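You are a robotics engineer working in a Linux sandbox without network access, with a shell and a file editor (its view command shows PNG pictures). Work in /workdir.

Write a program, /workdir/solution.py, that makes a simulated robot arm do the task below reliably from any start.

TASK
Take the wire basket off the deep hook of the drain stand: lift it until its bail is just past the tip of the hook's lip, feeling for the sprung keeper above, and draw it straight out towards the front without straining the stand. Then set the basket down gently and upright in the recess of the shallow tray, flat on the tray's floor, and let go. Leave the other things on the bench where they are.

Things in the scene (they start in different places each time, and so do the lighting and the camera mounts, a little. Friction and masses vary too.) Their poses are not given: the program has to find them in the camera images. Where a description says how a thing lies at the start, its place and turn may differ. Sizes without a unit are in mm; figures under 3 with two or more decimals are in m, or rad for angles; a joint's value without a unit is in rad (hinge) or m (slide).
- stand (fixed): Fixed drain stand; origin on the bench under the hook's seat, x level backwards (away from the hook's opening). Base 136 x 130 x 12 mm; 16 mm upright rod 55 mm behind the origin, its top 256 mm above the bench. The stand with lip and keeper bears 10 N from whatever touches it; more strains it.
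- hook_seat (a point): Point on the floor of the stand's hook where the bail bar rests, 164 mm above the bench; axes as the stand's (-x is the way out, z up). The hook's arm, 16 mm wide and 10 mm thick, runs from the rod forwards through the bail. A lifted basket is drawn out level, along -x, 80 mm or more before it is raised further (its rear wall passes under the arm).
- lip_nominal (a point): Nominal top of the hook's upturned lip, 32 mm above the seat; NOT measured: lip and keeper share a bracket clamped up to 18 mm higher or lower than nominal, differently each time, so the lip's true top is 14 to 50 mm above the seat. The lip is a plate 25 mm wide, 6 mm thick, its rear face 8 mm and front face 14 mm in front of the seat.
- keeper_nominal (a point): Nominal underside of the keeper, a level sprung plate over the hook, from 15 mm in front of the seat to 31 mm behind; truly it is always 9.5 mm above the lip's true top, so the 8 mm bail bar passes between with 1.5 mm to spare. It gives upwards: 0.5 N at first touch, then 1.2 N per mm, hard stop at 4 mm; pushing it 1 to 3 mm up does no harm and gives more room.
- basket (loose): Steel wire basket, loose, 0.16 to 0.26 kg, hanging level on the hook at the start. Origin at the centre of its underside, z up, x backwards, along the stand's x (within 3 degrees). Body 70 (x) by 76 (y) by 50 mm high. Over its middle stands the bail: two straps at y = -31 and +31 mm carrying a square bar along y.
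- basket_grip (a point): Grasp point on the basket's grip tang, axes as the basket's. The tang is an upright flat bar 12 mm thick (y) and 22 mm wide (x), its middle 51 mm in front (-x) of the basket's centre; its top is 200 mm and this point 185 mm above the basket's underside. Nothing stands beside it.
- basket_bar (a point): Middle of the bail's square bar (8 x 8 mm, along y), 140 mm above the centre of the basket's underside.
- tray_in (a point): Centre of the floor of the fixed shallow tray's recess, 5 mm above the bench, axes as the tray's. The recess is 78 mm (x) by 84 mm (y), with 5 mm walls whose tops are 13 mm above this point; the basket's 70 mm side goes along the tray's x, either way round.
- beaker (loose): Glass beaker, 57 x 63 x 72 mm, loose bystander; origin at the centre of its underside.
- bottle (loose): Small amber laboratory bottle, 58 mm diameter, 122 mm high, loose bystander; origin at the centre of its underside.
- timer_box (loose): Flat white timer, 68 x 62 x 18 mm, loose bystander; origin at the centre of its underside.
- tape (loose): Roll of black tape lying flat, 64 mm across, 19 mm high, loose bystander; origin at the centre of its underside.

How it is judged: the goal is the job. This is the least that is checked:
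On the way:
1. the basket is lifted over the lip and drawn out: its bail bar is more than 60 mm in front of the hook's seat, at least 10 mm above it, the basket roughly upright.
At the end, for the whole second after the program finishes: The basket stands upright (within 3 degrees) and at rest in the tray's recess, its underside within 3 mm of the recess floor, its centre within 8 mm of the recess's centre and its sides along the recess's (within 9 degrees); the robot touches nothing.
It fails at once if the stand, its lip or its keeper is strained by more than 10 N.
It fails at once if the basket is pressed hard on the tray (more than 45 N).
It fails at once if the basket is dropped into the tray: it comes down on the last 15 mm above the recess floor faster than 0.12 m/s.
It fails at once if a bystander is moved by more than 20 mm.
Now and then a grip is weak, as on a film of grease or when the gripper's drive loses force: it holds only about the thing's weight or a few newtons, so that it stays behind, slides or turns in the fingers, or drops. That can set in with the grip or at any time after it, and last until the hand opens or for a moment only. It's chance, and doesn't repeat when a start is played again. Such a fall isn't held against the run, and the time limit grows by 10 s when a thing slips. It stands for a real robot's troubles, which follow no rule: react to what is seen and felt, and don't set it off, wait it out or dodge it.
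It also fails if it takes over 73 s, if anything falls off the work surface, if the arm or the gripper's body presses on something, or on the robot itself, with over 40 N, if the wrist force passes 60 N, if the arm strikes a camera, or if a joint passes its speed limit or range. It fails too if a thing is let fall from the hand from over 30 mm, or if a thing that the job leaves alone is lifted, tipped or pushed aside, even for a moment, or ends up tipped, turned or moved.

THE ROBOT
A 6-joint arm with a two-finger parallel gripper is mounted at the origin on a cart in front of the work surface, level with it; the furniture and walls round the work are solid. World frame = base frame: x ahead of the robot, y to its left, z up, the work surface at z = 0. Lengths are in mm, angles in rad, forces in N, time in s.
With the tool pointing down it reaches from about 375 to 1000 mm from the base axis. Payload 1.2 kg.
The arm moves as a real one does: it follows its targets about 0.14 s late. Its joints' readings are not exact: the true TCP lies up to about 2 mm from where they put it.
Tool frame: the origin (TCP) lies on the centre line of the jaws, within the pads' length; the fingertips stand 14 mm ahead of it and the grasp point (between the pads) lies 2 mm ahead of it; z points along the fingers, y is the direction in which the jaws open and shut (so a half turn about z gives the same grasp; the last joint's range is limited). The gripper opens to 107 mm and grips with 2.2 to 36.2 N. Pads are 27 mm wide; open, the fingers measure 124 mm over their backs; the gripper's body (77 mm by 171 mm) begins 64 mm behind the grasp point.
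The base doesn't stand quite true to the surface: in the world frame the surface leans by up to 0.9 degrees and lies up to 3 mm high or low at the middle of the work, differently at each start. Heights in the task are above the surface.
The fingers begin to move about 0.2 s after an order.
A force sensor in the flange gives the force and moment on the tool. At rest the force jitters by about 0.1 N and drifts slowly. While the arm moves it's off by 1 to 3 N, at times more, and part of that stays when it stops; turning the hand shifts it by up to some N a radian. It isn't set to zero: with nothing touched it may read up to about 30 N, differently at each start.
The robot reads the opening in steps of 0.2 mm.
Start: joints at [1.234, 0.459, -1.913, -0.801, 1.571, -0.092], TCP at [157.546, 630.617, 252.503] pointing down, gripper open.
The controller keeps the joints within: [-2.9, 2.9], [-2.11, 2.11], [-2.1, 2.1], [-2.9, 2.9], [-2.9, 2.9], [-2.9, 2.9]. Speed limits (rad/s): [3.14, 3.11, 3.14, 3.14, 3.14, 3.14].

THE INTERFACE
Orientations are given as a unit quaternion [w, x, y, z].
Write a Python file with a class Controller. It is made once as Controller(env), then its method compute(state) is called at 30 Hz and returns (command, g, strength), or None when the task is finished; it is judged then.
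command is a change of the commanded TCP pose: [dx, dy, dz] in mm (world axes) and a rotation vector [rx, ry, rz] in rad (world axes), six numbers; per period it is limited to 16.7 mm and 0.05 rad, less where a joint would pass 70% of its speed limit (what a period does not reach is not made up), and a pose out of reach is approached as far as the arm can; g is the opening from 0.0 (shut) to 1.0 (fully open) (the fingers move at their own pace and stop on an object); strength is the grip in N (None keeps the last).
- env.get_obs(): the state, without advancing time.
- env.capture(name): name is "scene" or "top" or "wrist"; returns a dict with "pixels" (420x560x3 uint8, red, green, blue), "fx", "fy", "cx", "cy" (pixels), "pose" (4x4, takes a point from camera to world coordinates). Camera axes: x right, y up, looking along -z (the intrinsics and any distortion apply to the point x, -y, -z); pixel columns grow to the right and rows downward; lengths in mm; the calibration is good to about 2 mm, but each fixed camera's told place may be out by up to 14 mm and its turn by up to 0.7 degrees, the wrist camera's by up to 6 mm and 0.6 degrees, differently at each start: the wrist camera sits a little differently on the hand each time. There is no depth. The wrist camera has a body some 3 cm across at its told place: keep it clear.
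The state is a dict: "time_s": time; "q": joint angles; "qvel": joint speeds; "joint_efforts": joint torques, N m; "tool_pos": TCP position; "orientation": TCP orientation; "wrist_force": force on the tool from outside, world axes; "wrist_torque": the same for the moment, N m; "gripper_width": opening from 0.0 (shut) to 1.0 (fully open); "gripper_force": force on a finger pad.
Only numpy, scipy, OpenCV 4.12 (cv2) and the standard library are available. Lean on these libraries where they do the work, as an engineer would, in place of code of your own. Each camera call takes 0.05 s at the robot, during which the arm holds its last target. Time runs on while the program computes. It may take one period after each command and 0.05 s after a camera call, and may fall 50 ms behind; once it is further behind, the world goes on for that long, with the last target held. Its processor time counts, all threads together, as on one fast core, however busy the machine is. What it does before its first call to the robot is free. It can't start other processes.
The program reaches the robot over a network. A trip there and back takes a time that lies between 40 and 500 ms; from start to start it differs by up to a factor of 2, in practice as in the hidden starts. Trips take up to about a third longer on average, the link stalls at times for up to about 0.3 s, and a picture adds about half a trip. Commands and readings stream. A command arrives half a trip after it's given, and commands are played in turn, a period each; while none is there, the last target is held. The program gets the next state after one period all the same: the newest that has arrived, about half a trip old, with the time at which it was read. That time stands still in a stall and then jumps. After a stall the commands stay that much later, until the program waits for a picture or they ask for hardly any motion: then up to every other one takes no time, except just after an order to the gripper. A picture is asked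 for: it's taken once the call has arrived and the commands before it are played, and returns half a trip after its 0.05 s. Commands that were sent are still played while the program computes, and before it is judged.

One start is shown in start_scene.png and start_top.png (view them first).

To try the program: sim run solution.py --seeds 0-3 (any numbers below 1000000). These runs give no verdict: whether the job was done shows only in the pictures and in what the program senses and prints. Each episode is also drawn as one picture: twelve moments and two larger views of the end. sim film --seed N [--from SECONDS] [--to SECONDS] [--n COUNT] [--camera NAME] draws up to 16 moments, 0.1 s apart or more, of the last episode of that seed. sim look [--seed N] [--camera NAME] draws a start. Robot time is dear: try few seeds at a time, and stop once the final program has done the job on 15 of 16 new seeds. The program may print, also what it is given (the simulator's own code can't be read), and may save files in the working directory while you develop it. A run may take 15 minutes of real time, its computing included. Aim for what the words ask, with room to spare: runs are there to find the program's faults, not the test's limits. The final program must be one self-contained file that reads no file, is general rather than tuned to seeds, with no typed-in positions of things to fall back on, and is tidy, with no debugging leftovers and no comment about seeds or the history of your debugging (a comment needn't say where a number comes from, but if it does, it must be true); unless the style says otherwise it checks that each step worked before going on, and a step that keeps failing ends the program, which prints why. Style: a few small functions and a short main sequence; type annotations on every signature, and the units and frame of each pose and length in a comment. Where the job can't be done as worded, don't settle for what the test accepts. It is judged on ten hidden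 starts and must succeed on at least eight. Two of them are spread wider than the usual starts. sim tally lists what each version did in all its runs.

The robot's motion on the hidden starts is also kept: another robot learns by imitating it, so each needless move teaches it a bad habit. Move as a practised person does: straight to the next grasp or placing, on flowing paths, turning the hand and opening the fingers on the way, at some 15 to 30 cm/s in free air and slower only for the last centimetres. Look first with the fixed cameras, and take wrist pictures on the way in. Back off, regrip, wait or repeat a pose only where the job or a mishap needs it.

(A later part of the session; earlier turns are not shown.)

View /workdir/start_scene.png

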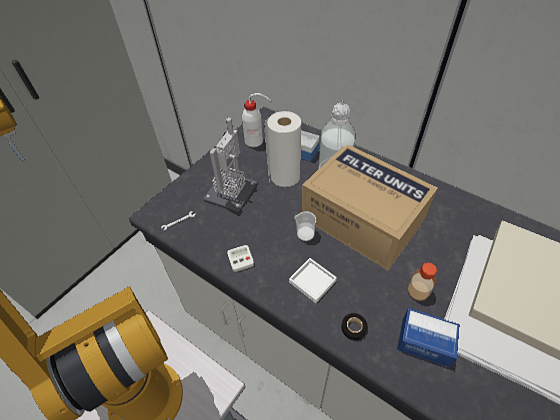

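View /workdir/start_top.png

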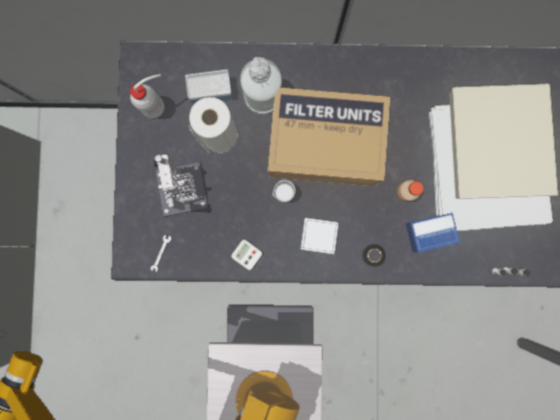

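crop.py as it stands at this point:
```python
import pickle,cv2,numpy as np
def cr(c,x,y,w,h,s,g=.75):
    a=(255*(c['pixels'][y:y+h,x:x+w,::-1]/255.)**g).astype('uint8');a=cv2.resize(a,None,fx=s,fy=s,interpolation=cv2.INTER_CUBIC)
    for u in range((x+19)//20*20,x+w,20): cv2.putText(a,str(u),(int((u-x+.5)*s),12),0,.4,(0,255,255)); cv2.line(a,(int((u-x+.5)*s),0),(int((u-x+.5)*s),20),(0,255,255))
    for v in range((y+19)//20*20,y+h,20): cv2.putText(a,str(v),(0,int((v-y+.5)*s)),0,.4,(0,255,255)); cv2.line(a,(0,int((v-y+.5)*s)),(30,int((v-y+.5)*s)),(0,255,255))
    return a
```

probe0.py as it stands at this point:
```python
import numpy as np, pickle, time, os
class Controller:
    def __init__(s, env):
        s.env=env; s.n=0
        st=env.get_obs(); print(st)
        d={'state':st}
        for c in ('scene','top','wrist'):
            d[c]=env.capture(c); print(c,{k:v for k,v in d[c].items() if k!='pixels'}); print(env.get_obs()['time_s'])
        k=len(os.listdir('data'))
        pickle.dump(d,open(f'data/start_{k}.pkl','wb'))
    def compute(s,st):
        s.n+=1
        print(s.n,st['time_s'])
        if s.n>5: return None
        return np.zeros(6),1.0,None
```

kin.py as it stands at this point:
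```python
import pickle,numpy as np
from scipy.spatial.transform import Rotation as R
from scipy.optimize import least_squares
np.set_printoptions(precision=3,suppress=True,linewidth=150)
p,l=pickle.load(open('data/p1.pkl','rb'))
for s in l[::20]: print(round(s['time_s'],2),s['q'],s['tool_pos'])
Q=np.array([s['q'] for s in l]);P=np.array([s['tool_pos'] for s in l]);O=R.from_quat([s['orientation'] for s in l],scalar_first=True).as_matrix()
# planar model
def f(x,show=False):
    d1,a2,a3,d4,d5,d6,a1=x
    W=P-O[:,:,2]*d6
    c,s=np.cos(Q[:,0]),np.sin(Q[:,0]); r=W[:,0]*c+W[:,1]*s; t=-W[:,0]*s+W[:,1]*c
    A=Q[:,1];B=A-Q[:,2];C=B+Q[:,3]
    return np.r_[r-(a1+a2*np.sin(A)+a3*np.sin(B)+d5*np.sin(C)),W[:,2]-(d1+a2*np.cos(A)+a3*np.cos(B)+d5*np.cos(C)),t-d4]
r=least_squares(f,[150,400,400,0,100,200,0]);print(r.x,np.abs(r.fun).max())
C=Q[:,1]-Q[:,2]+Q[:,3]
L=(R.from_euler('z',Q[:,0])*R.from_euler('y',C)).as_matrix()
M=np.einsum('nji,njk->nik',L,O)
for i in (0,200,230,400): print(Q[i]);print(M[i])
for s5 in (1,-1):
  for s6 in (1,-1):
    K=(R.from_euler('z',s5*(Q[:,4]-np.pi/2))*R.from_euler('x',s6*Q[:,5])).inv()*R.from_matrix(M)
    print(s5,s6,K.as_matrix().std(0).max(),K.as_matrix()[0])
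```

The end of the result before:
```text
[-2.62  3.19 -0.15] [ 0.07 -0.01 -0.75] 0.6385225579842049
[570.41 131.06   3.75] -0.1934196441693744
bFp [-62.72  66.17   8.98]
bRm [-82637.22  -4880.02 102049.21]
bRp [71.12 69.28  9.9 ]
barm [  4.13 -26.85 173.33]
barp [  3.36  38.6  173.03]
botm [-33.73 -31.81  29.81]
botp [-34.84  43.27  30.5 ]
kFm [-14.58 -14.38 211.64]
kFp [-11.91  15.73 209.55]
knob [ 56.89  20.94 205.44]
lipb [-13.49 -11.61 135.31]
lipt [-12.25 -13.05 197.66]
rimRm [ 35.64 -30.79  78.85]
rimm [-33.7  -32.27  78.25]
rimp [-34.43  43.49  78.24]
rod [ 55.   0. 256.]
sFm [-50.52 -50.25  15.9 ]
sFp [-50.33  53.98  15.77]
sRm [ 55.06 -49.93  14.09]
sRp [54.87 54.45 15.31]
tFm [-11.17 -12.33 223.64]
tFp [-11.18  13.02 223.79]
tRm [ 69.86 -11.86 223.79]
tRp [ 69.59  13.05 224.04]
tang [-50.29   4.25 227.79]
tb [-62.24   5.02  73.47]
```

```bash
cd /workdir; python3 -c "
from crop import *
p,l=pickle.load(open('data/p2.pkl','rb'))
cv2.imwrite('a.png',np.hstack([cr(p[2],120,250,90,170,6,.6),cr(p[2],450,250,110,170,6,.6),cr(p[8],220,40,150,170,6,1)]))
from scipy.spatial.transform import Rotation as R
np.set_printoptions(precision=4,suppress=True)
c=p[2];T=np.eye(4);T[:3,:3]=R.from_quat(c['st']['orientation'],scalar_first=True).as_matrix();T[:3,3]=c['st']['tool_pos']
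print(np.linalg.inv(T)@c['pose'])
"; cat > probe0.py <<'E'
import numpy as np, pickle, os
class Controller:
    def __init__(s, env):
        d={'state':env.get_obs()}
        for c in ('scene','top','wrist'): d[c]=env.capture(c)
        from scipy.spatial.transform import Rotation as R
        T=np.eye(4);T[:3,:3]=R.from_quat(d['state']['orientation'],scalar_first=True).as_matrix();T[:3,3]=d['state']['tool_pos']
        H=np.linalg.inv(T)@d['wrist']['pose'];print(H[:3,3].round(2),R.from_matrix(H[:3,:3]).as_rotvec().round(4),[d['wrist'][k] for k in ('fx','cx','cy')],env.get_obs()['time_s'])
        k=len([f for f in os.listdir('data') if f.startswith('start')])
        pickle.dump(d,open(f'data/start_{d["top"]["pixels"].sum()}.pkl','wb'))
    def compute(s,st): return None
E
sim run probe0.py --seeds 1-7 | grep -v -e peaks -e drawn -e printed
```

View /workdir/a.png

```text
[[  -0.0002    0.9601    0.2796   77.8087]
 [   1.        0.0005   -0.0012  -14.2266]
 [  -0.0013    0.2796   -0.9601 -143.0335]
 [   0.        0.        0.        1.    ]]
seed 1: ran (1.97 s)
    [  77.81  -14.23 -143.02] [2.0686 2.0693 0.2938] [449.1998951560656, 277.59407920238203, 203.00021743078992] 0.6083
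seed 2: ran (2.08 s)
    [  77.81  -14.23 -143.01] [2.0686 2.0693 0.2938] [449.1998951560656, 277.59407920238203, 203.00021743078992] 0.7167
seed 3: ran (1.98 s)
    [  77.82  -14.23 -143.04] [2.0686 2.0693 0.2938] [449.1998951560656, 277.59407920238203, 203.00021743078992] 0.625
seed 4: ran (2.05 s)
    [  77.8   -14.23 -143.02] [2.0686 2.0693 0.2938] [449.1998951560656, 277.59407920238203, 203.00021743078992] 0.6833
seed 5: ran (2.02 s)
    [  77.82  -14.23 -143.01] [2.0685 2.0693 0.2939] [449.1998951560656, 277.59407920238203, 203.00021743078992] 0.6583
seed 6: ran (1.94 s)
    [  77.81  -14.24 -143.02] [2.0686 2.0693 0.2939] [449.1998951560656, 277.59407920238203, 203.00021743078992] 0.5917
seed 7: ran (1.93 s)
    [  77.81  -14.24 -143.02] [2.0685 2.0693 0.2938] [449.1998951560656, 277.59407920238203, 203.00021743078992] 0.5833
7 run
```

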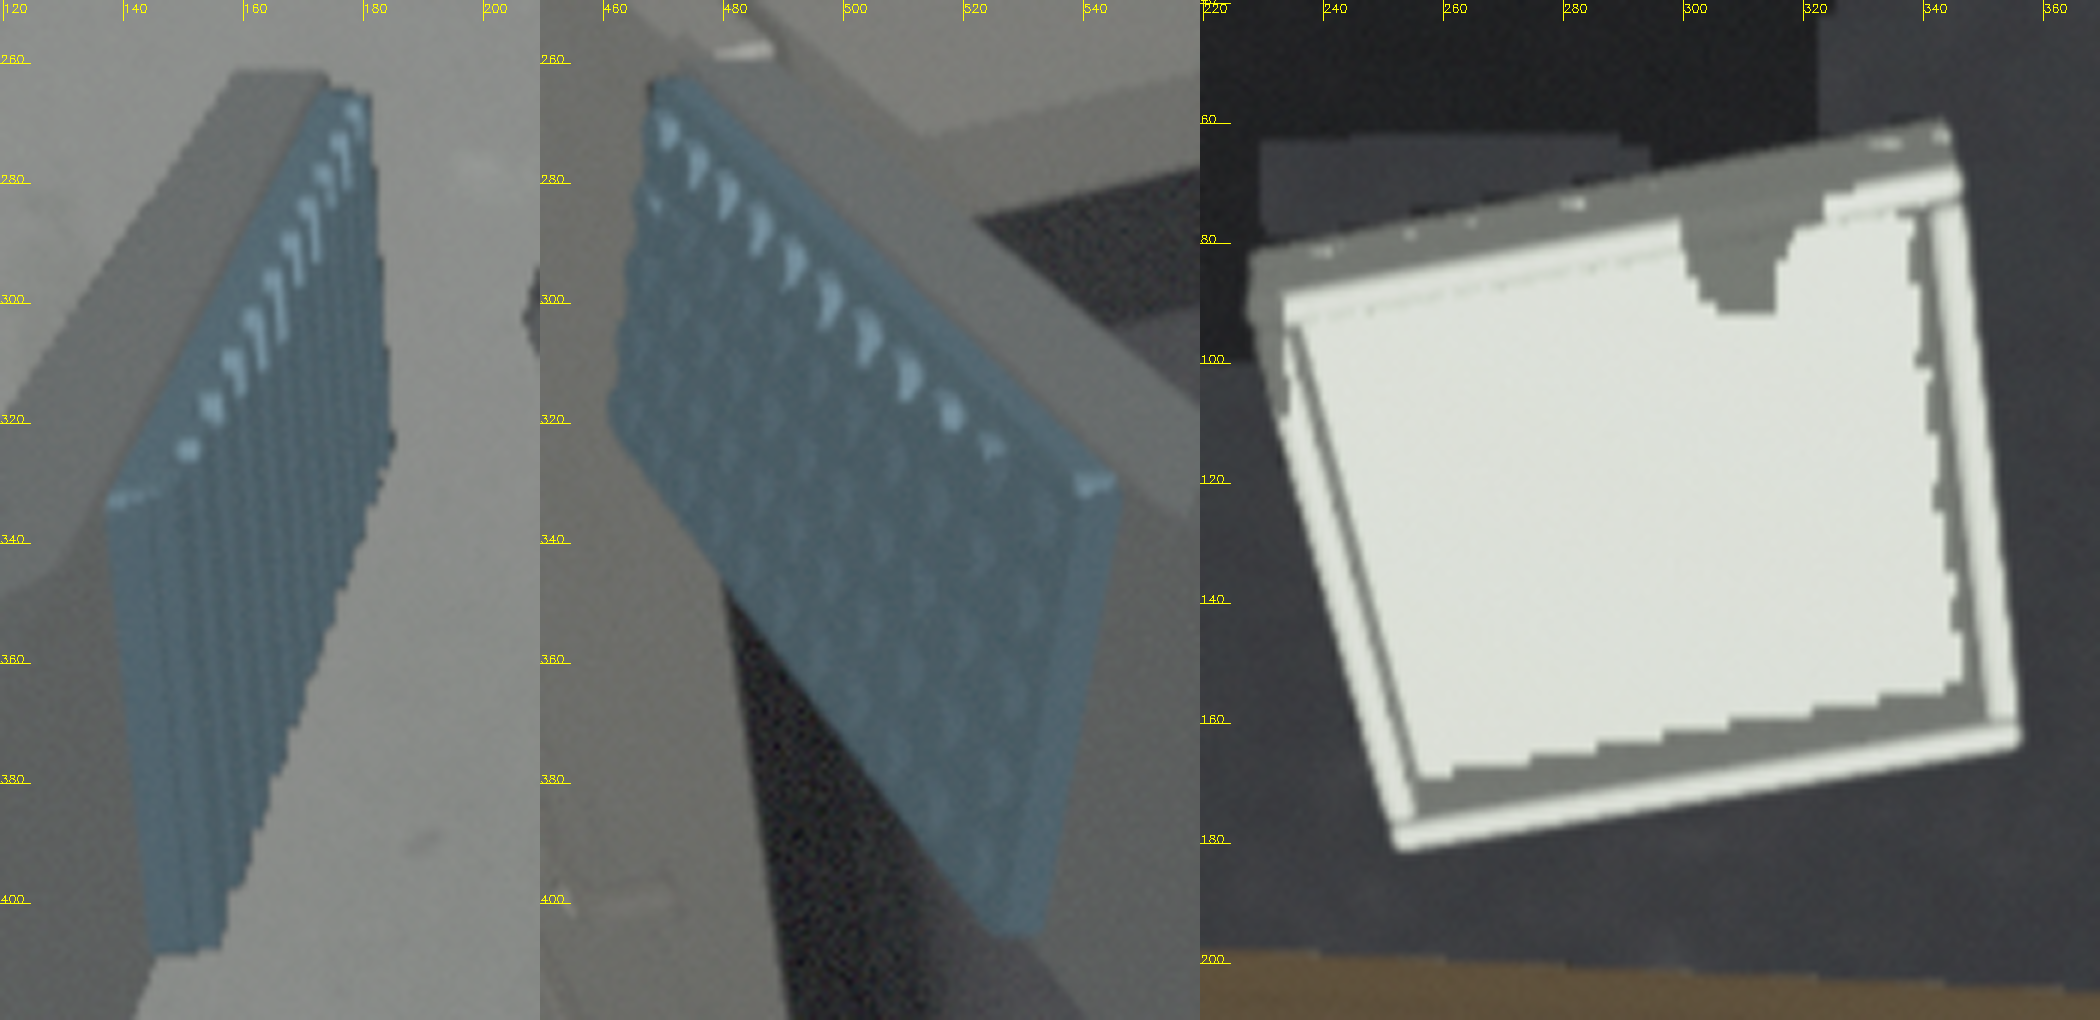

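```bash
cd /workdir; cat > part_vision.py <<'E'
from __future__ import annotations

import itertools
from dataclasses import dataclass
from typing import Any, Callable, Generator, Optional, Sequence

import cv2
import numpy as np
from scipy.optimize import least_squares
from scipy.spatial.transform import Rotation

Array = np.ndarray
Pose = np.ndarray  # 4x4 rigid transform, mm

cv2.setNumThreads(1)


class Failure(Exception):
    """A step that cannot be made to work."""


# ---------------------------------------------------------------- poses

def pose(xyz: Sequence[float] = (0, 0, 0), rotvec: Sequence[float] = (0, 0, 0)) -> Pose:
    """Transform from a translation (mm) and a rotation vector (rad)."""
    out = np.eye(4)
    out[:3, :3] = cv2.Rodrigues(np.array(rotvec, float))[0]
    out[:3, 3] = xyz
    return out


def nudge(six: Array) -> Pose:
    """Transform from [x, y, z] (mm) followed by a rotation vector (rad)."""
    return pose(six[:3], six[3:6])


def apply(frame: Pose, points: Array) -> Array:
    """Points (mm) given in `frame`, expressed in its parent frame."""
    return np.asarray(points, float) @ frame[:3, :3].T + frame[:3, 3]


def turn_between(start: Pose, end: Pose) -> Array:
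    """Rotation vector (rad, parent axes) that takes `start` to `end`."""
    return Rotation.from_matrix(end[:3, :3] @ start[:3, :3].T).as_rotvec()


def yaw_of(frame: Pose) -> float:
    """Heading (rad, world) of a frame, read from its y axis."""
    return float(np.arctan2(-frame[0, 1], frame[1, 1]))


inv = np.linalg.inv


# ---------------------------------------------------------------- shapes

class Shape:
    """Boxes (x0, x1, y0, y1, z0, z1 in mm, body frame) with points sampled along their edges."""

    def __init__(self, solid: Sequence[tuple] = (), open_: Sequence[tuple] = (), plain: Sequence[tuple] = (),
                 studs: Sequence[tuple] = (), spacing: float = 4.0) -> None:
        """`solid` boxes have edges and hide things; `open_` ones only give an outline; `plain` ones
        only hide; `studs` are level discs (x, y, z, radius)."""
        self.boxes = np.array([*solid, *plain], float).reshape(-1, 3, 2)
        rows = []  # point, tangent, normals of the two faces that meet there, outline-only flag
        for box, axis, i, j in itertools.product([*solid, *open_], range(3), (0, 1), (0, 1)):
            lim, b, c = np.reshape(box, (3, 2)), (axis + 1) % 3, (axis + 2) % 3
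            count = int(np.ptp(lim[axis]) / spacing)
            for along in np.linspace(*lim[axis], 2 * count + 1)[1::2]:
                point = np.roll([along, lim[b, i], lim[c, j]], axis)
                eye = np.eye(3)
                rows.append([*point, *eye[axis], *(2 * i - 1) * eye[b], *(2 * j - 1) * eye[c], box in open_])
        for (x, y, z, radius), a in itertools.product(studs, np.arange(12) * np.pi / 6):
            rows.append([x + radius * np.cos(a), y + radius * np.sin(a), z, -np.sin(a), np.cos(a), 0, 0, 0, 1, 0, 0, -1, 0])
        table = np.array(rows, float).reshape(-1, 13)
        self.points, self.tangents = table[:, :3], table[:, 3:6]
        self.normals, self.outline_only = table[:, 6:12].reshape(-1, 2, 3), table[:, 12] > 0

    def hides(self, eye: Array, points: Array) -> Array:
        """Which points lie behind one of the boxes, seen from `eye` (all mm, body frame)."""
        ray = (points - eye)[:, None, :, None] + 1e-9
        hits = (self.boxes + [0.2, -0.2] - eye[:, None]) / ray
        enter = np.minimum(hits[..., 0], hits[..., 1]).max(axis=2)
        leave = np.maximum(hits[..., 0], hits[..., 1]).min(axis=2)
        return ((enter < leave) & (enter < 1) & (leave > 0)).any(axis=1)


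# Stand frame. The upright and the hook's arm only hide things.
STAND = Shape(solid=[(-64, 72, -65, 65, 0, 11)], plain=[(48, 62, -7, 7, 12, 256), (-6, 55, -8, 8, 154, 164)],
              studs=[(x, y, 14, 5) for x in (-50.5, 55) for y in (-52, 52)], spacing=8)
# Stand axes, origin level with the lip's top: lip, keeper, cover plate, clamp knob.
BRACKET = Shape(solid=[(-14, -8, -12.5, 12.5, -64, 0), (-15, 31, -14.5, 14.5, 9.5, 11.5),
                       (-11, 70, -12.5, 12.5, 21, 25), (48, 62, 15, 27, -0.5, 13.5)],
                plain=[(40, 70, -12.5, 12.5, -64, 21)], spacing=3)
# Basket frame: tang, bail bar, straps, front rim; the wire body gives its outline.
BASKET = Shape(solid=[(-61.5, -40.5, -5.7, 5.7, 45, 200), (-4, 4, -33, 33, 136, 144),
                      (-3, 3, -32, -30, 50, 136), (-3, 3, 30, 32, 50, 136), (-35, -32, -38, 38, 47, 50)],
               open_=[(-35, 35, -38, 38, 0, 50)])
# Frame of the recess floor.
TRAY = Shape(open_=[(-44, 44, -47, 47, -5, 13)], spacing=3)
# Tool frame, gripper fully open.
PADS = Shape(open_=[(-13.5, 13.5, 53.5, 56.5, -28, 14), (-13.5, 13.5, -56.5, -53.5, -28, 14)], spacing=2)


def fingers(gap: float) -> Shape:
    """What the fingers hide (tool frame) when they stand `gap` mm apart."""
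    return Shape(plain=[(-15, 15, gap / 2, gap / 2 + 12, -64, 15), (-15, 15, -gap / 2 - 12, -gap / 2, -64, 15)])


# ---------------------------------------------------------------- pictures

class Photo:
    """A picture with its told calibration and its edge maps."""

    def __init__(self, shot: dict, blue: bool = False) -> None:
        """With `blue`, the edges are those of the finger pads' colour instead of brightness."""
        self.shot = shot
        self.pose = np.array(shot["pose"], float)  # camera in world, as told
        rgb = np.log(cv2.GaussianBlur(shot["pixels"].astype(np.float32), (0, 0), 0.7) + 12)
        self.level = (np.clip(rgb[..., 2] + rgb[..., 1] - 2 * rgb[..., 0], 0.2, 0.7) if blue
                      else (rgb[..., 0] + rgb[..., 1] + rgb[..., 2]) / 3)
        self.dx = cv2.Sobel(self.level, cv2.CV_32F, 1, 0, scale=1 / 8)
        self.dy = cv2.Sobel(self.level, cv2.CV_32F, 0, 1, scale=1 / 8)

    def project(self, points: Array) -> Array:
        """Pixels (column, row) of points given in the camera frame (mm)."""
        shot = self.shot
        return points[:, :2] / -points[:, 2:] * [shot["fx"], -shot["fy"]] + [shot["cx"], shot["cy"]]

    def directions(self, blur: float) -> Array:
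        """Edge direction as a doubled-angle vector per pixel, so that clutter averages to nothing."""
        power = self.dx ** 2 + self.dy ** 2 + 0.03 ** 2
        both = cv2.merge([(self.dx ** 2 - self.dy ** 2) / power, 2 * self.dx * self.dy / power])
        return cv2.GaussianBlur(both, (0, 0), blur)


def sample(image: Array, pixels: Array) -> Array:
    """Image values at a 2-D array of (column, row) positions; zero outside."""
    return cv2.remap(image, pixels.astype(np.float32), None, cv2.INTER_LINEAR)


Layout = Callable[[Array], list]  # parameters -> [(shape, its pose in the camera frame), ...]


class Edges:
    """The edge points of a layout that one photo should show, for given parameters."""

    def __init__(self, photo: Photo, layout: Layout, x: Array, only: Optional[Sequence[Shape]] = None) -> None:
        self.photo, self.layout = photo, layout
        parts = layout(x)
        self.shapes = [shape for shape, _ in parts]
        self.points, weights, normals = [], [], []
        height, width = photo.level.shape
        for shape, frame in parts:
            facing = np.einsum("nkj,nj->nk", shape.normals, inv(frame)[:3, 3] - shape.points) > 0
            outline = facing[:, 0] != facing[:, 1]
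            seen = apply(frame, shape.points)
            pixels = photo.project(seen)
            keep = (outline | (facing[:, 0] & ~shape.outline_only)) & (only is None or shape in only)
            keep &= (seen[:, 2] < -20) & (pixels > 3).all(axis=1) & (pixels < [width - 4, height - 4]).all(axis=1)
            for other, other_frame in parts:
                back = inv(other_frame)
                keep[keep] = ~other.hides(back[:3, 3], apply(back, seen[keep]))
            along = photo.project(apply(frame, (shape.points + shape.tangents)[keep])) - pixels[keep]
            normals.append(along[:, ::-1] * [1, -1] / (np.linalg.norm(along, axis=1, keepdims=True) + 1e-9))
            weights.append(np.where(outline[keep], 1.0, 0.5))
            self.points.append(shape.points[keep])
        self.normals, self.weights = np.vstack(normals), np.concatenate(weights)
        self.part = np.repeat(np.arange(len(parts)), [len(p) for p in self.points])

    def pixels(self, x: Array) -> Array:
        """Where the points fall in the photo."""
        return self.photo.project(np.vstack([apply(frame, points) for (_, frame), points
                                             in zip(self.layout(x), self.points)]))

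    def match(self, x: Array, reach: float) -> tuple[Array, Array]:
        """For each point the nearest image edge across it within `reach` pixels, and whether there is one."""
        steps = np.arange(-reach - 0.5, reach + 0.6, 0.5)
        start = self.pixels(x)
        line = start[:, None] + steps[:, None] * self.normals[:, None]
        dx, dy = sample(self.photo.dx, line), sample(self.photo.dy, line)
        across = np.abs(dx * self.normals[:, :1] + dy * self.normals[:, 1:])
        before, here, after = across[:, :-2], across[:, 1:-1], across[:, 2:]
        peak = (here >= before) & (here > after) & (here > 0.012) & (here > 0.85 * np.hypot(dx, dy)[:, 1:-1])
        merit = peak * np.minimum(here, 0.06) / (1 + (2 * steps[1:-1] / reach) ** 2)
        best = np.arange(len(start)), merit.argmax(axis=1)
        shift = 0.25 * (after - before)[best] / np.maximum((2 * here - before - after)[best], 1e-6)
        offset = steps[1:-1][best[1]] + np.clip(shift, -0.25, 0.25)
        return start + offset[:, None] * self.normals, peak[best]

    def support(self, x: Array) -> float:
        """Share of the points that lie on an image edge."""
        if len(self.weights) < 20:
            return 0.0
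        return float(np.average(self.match(x, 1.0)[1], weights=self.weights))


def search(edges: Edges, x: Array, grid: dict[int, Array], blur: float) -> Array:
    """Try all combinations of the offsets in `grid` (by parameter index); return the best parameters."""
    if len(edges.weights) < 20:
        return x
    stride = slice(None, None, 1 + len(edges.weights) // 300)
    trials = edges.pixels(x)[None, stride].astype(np.float32)
    for index, offsets in grid.items():
        step = np.eye(len(x))[index] * 1e-3
        slope = (edges.pixels(x + step) - edges.pixels(x))[stride] / 1e-3
        trials = (trials[:, None] + (offsets[:, None, None] * slope).astype(np.float32)).reshape(-1, *trials.shape[1:])
    nx, ny = edges.normals[stride].T
    wanted = np.c_[nx ** 2 - ny ** 2, 2 * nx * ny] * edges.weights[stride, None]
    scores = sample(edges.photo.directions(blur), trials).reshape(len(trials), -1) @ wanted.astype(np.float32).ravel()
    best = np.unravel_index(scores.argmax(), [len(offsets) for offsets in grid.values()])
    out = x.copy()
    out[list(grid)] += [offsets[i] for offsets, i in zip(grid.values(), best)]
    return out


def span(half: float, step: float) -> Array:
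    """Offsets from -half to +half."""
    return np.arange(-half, half + step / 2, step)


def refine(views: Sequence[Edges], x: Array, spread: Array, reaches: Sequence[float] = (4, 2.5, 1.5)) -> Array:
    """Robust least squares of the model edges onto the image edges; `spread` is each parameter's prior about 0."""
    views = [view for view in views if len(view.weights)]

    def offsets(p: Array, targets: list) -> Array:
        return np.concatenate([((view.pixels(p) - target) * view.normals).sum(axis=1) * found * view.weights
                               for view, (target, found) in zip(views, targets)] + [[]])

    for reach in reaches:
        targets = [view.match(x, reach) for view in views]
        start, here = x, offsets(x, targets)
        slopes = np.array([offsets(x + step, targets) - here for step in np.diag(spread * 1e-3)]).T * 1e3
        scale = reach / 3  # pixels; priors stay in the quadratic part of the loss
        matrix = np.vstack([slopes, 2e-2 * np.eye(len(x))]) * np.r_[np.full(len(here), 1e-2), np.ones(len(x))][:, None]
        target = np.r_[here * 1e-2, 2e-2 * start / spread]
        fit = least_squares(lambda d: target + matrix @ d, np.zeros(len(x)), lambda d: matrix,
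                            loss=lambda z: robust(z, len(here), scale * 1e-2), max_nfev=12)
        x = start + fit.x * spread
    return x
E
python3 - <<'E'
s=open('/workdir/part_vision.py').read()
i=s.index("    for reach in reaches:")
s=s[:i]+'''    for reach in reaches:
        targets = [view.match(x, reach) for view in views]
        error = offsets(x, targets)
        slopes = np.array([offsets(x + step, targets) - error for step in np.diag(spread * 1e-3)]).T * 1e3
        step = np.zeros(len(x))  # in units of `spread`
        for _ in range(5):
            weight = EDGE_WEIGHT / np.sqrt(1 + ((error + slopes @ step) * 3 / reach) ** 2)
            step = np.linalg.lstsq(np.vstack([slopes * weight[:, None], np.eye(len(x))]),
                                   -np.r_[error * weight, x / spread], rcond=None)[0]
        x = x + step * spread
    return x
'''
s=s.replace("from scipy.optimize import least_squares\n","").replace("cv2.setNumThreads(1)\n","cv2.setNumThreads(1)\n\nEDGE_WEIGHT = 0.6  # 1 / pixels: trust in one edge point\n")
s+='''

# ---------------------------------------------------------------- first look, from above

MAP_STEP = 3.0  # mm per cell of the bench map
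MAP_X, MAP_Y = np.arange(280, 950, MAP_STEP), np.arange(-650, 650, MAP_STEP)  # world mm within reach


def bench_map(top: Photo, height: float) -> Array:
    """The top picture resampled on the level plane z = `height` (world mm); rows run along world x."""
    x, y = np.meshgrid(MAP_X, MAP_Y, indexing="ij")
    points = apply(inv(top.pose), np.c_[x.ravel(), y.ravel(), np.full(x.size, height)])
    return sample(top.level, top.project(points).reshape(*x.shape, 2))


def pattern(patches: Sequence[tuple], yaw: float) -> Array:
    """Zero-mean template of rectangles (x0, x1, y0, y1 in mm, brightness); the first one bounds it."""
    x, y = np.meshgrid(span(105, 1.5), span(105, 1.5), indexing="ij")
    u, v = x * np.cos(yaw) + y * np.sin(yaw), y * np.cos(yaw) - x * np.sin(yaw)
    image = np.full(x.shape, np.nan, np.float32)
    for x0, x1, y0, y1, value in patches:
        image[(u > x0) & (u < x1) & (v > y0) & (v < y1)] = value
    image = cv2.GaussianBlur(np.nan_to_num(image - np.nanmean(image)), (0, 0), 1.5)[::2, ::2]
    return image / np.linalg.norm(image)


class Finder:
    """Finds a thing in the top picture by how it looks at one or more heights."""

    def __init__(self, layers: dict[float, Sequence[tuple]], yaws: Array) -> None:
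        self.yaws = yaws
        self.layers = {height: ([pattern(patches, yaw) for yaw in yaws], min(np.ptp(patches[0][:2]), np.ptp(patches[0][2:4])))
                       for height, patches in layers.items()}

    def find(self, top: Photo) -> tuple[Pose, float]:
        """Best pose (world, on z = 0) and its match."""
        total = 0.0
        for height, (templates, size) in self.layers.items():
            image = bench_map(top, height)
            window = (int(size / MAP_STEP) | 1,) * 2
            contrast = np.sqrt(np.abs(cv2.blur(image ** 2, window) - cv2.blur(image, window) ** 2) + 0.2 ** 2)
            total = total + np.array([cv2.filter2D(image, -1, t) for t in templates]) / (contrast * window[0])
        k, i, j = np.unravel_index(total.argmax(), total.shape)
        self.total = total
        return pose((MAP_X[i], MAP_Y[j], 0), (0, 0, self.yaws[k])), float(total.max()) / len(self.layers)


STAND_FINDER = Finder({14: [(-62, 70, -63, 63, 0), (-35, 35, -38, 38, 0.35),
                            *[(x - 6, x + 6, y - 6, y + 6, 1.2) for x in (-50.5, 55) for y in (-52, 52)]],
                       220: [(-35, 88, -32, 32, 0), (-14, 70, -13, 13, 1), (47, 63, 14, 28, -0.8)]}, span(0.9, 0.1))
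TRAY_FINDER = Finder({15: [(-58, 58, -58, 58, 0), (-45.5, 45.5, -45.5, 45.5, 1)]}, span(0.72, 0.12))
'''
open('/workdir/part_vision.py','w').write(s)
E
cat > t_top.py <<'E'
from part_vision import *
import pickle,time,glob
d=pickle.load(open('data/start_0.pkl','rb'))
ims=[]
for i in range(40):
    sh=dict(d['top']); sh['pixels']=cv2.imread(f'looks/top_{i}.png')[...,::-1].copy()
    t=time.process_time(); ph=Photo(sh); out=[]
    im=cv2.resize(sh['pixels'][...,::-1],None,fx=1,fy=1).copy()
    for F,shp in ((STAND_FINDER,STAND),(TRAY_FINDER,TRAY)):
        P,sc=F.find(ph); m=F.total.max(0)/len(F.layers); a,b=np.unravel_index(m.argmax(),m.shape); m[max(a-15,0):a+15,max(b-15,0):b+15]=0
        out+= [P[0,3],P[1,3],yaw_of(P),sc,m.max()]
        for u in ph.project(apply(inv(ph.pose)@P,shp.points)): im[int(u[1]),int(u[0])]=(0,255,0)
    sup=[]
    for k in (0,1):
        B=inv(ph.pose)@P@pose((0,0,5),(0,0,k*np.pi/2)); lay=lambda x:[(TRAY,B@pose((x[0],x[1],0),(0,0,x[2])))]
        x=np.zeros(3); e=Edges(ph,lay,x); x=refine([e],x,np.array([10,10,.2]),(3,3,2)); tg,f=e.match(x,3); r=((tg-e.pixels(x))*e.normals).sum(1)[f]; sup.append(np.abs(r).mean())
    print(i,np.round(out,2),np.round(sup,2),round(time.process_time()-t,2)); ims.append(im[60:300,100:450])
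cv2.imwrite('a.png',np.vstack([np.hstack(ims[i:i+5]) for i in range(0,40,5)]))
E
python3 -c "
import numpy as np; np.set_printoptions(suppress=True,linewidth=170); exec(open('t_top.py').read())"
```

View /workdir/a.png

```text
0 [ 580.    133.     -0.2     0.7     0.62  529.   -185.      0.12    0.85    0.59] [0.64 0.58] 0.78
1 [ 490.   -170.      0.7     0.61    0.6   502.   -185.     -0.24    0.87    0.6 ] [0.55 0.52] 0.72
2 [523.   -74.     0.8    0.67   0.65 535.   -77.    -0.12   0.88   0.6 ] [0.47 0.74] 0.72
3 [ 589.    133.      0.2     0.7     0.64  529.   -257.     -0.12    0.89    0.59] [0.35 0.64] 0.71
4 [ 565.    169.     -0.1     0.67    0.61  442.   -191.     -0.12    0.85    0.58] [0.5  0.91] 0.69
5 [541.   178.    -0.     0.67   0.6  511.   -77.    -0.12   0.87   0.57] [0.34 1.  ] 0.71
6 [ 622.    322.     -0.      0.62    0.51  442.   -110.     -0.48    0.82    0.54] [0.33 0.99] 0.71
7 [ 622.    367.     -0.      0.62    0.58  517.   -170.     -0.24    0.86    0.59] [0.59 0.41] 0.69
8 [ 541.    346.      0.3     0.59    0.56  487.   -137.     -0.36    0.85    0.58] [0.44 0.98] 0.68
9 [ 535.    148.      0.2     0.66    0.53  490.   -173.     -0.48    0.86    0.57] [0.37 1.03] 0.7
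10 [481.   -62.     0.9    0.66   0.62 490.   -59.    -0.     0.87   0.57] [0.43 0.8 ] 0.69
11 [ 445.   -128.      0.9     0.73    0.69  451.   -137.     -0.      0.86    0.6 ] [0.69 0.43] 0.71
12 [ 583.    379.     -0.2     0.58    0.54  517.   -194.     -0.48    0.87    0.59] [0.28 0.81] 0.69
13 [ 619.    163.     -0.      0.63    0.55  541.   -299.     -0.48    0.84    0.59] [0.44 0.56] 0.67
14 [ 499.    130.      0.3     0.74    0.72  475.   -248.     -0.      0.86    0.58] [0.66 0.47] 0.67
15 [550.   151.    -0.2    0.63   0.55 505.   -26.    -0.12   0.81   0.55] [0.64 0.55] 0.66
16 [ 631.    277.     -0.      0.59    0.54  538.   -173.     -0.36    0.87    0.53] [0.32 0.96] 0.67
17 [ 526.    139.     -0.      0.67    0.54  484.   -155.     -0.36    0.83    0.58] [0.58 0.68] 0.67
18 [ 601.    256.     -0.1     0.62    0.61  511.   -197.      0.24    0.88    0.6 ] [0.37 0.96] 0.67
19 [ 517.   -101.      0.7     0.65    0.58  532.   -107.     -0.12    0.89    0.56] [0.35 0.75] 0.67
20 [ 835.    190.     -0.9     0.72    0.61  502.   -200.     -0.24    0.81    0.61] [0.37 0.52] 0.66
21 [ 592.    220.     -0.2     0.57    0.56  403.   -158.      0.24    0.86    0.53] [0.27 0.92] 0.68
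22 [ 577.    172.      0.2     0.67    0.58  520.   -110.     -0.12    0.87    0.56] [0.31 1.  ] 0.67
23 [ 604.    259.     -0.2     0.66    0.54  532.   -218.     -0.48    0.85    0.6 ] [0.37 0.86] 0.68
24 [ 601.    235.      0.1     0.64    0.49  436.   -161.      0.24    0.83    0.52] [0.43 0.82] 0.67
25 [ 589.    193.     -0.      0.59    0.56  457.   -164.     -0.24    0.84    0.55] [0.34 0.93] 0.68
26 [ 616.    283.      0.2     0.65    0.59  484.   -107.      0.24    0.86    0.58] [0.46 1.02] 0.68
27 [ 490.   -146.      0.9     0.62    0.54  499.   -161.      0.12    0.88    0.57] [0.3  0.94] 0.67
28 [604.   202.    -0.2    0.66   0.64 496.   -71.     0.12   0.87   0.6 ] [0.64 0.41] 0.68
29 [ 496.    115.     -0.1     0.74    0.61  445.   -206.      0.24    0.88    0.59] [0.45 0.73] 0.68
30 [ 511.    100.      0.1     0.74    0.63  460.   -122.      0.24    0.88    0.53] [0.5  0.69] 0.68
31 [466.   -80.     0.9    0.7    0.64 475.   -80.     0.12   0.87   0.59] [0.37 0.77] 0.67
32 [ 553.    217.     -0.      0.68    0.61  469.   -119.     -0.      0.85    0.57] [0.27 0.91] 0.68
33 [ 505.   -143.      0.5     0.54    0.54  517.   -155.     -0.36    0.85    0.57] [0.46 0.69] 0.67
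34 [475.   166.     0.2    0.66   0.55 547.   -14.     0.12   0.85   0.55] [0.46 0.94] 0.68
35 [556.   130.     0.4    0.69   0.54 460.   -41.     0.24   0.82   0.53] [0.46 1.01] 0.69
36 [ 466.   -158.      0.9     0.61    0.59  472.   -170.     -0.      0.84    0.57] [0.41 0.9 ] 0.69
37 [ 589.    307.      0.2     0.61    0.56  508.   -158.     -0.36    0.87    0.57] [0.36 1.  ] 0.7
38 [ 640.    283.      0.2     0.62    0.57  526.   -188.      0.12    0.83    0.58] [0.58 0.75] 0.69
39 [ 673.    292.     -0.      0.65    0.57  481.   -209.     -0.36    0.86    0.56] [0.38 0.93] 0.7
```

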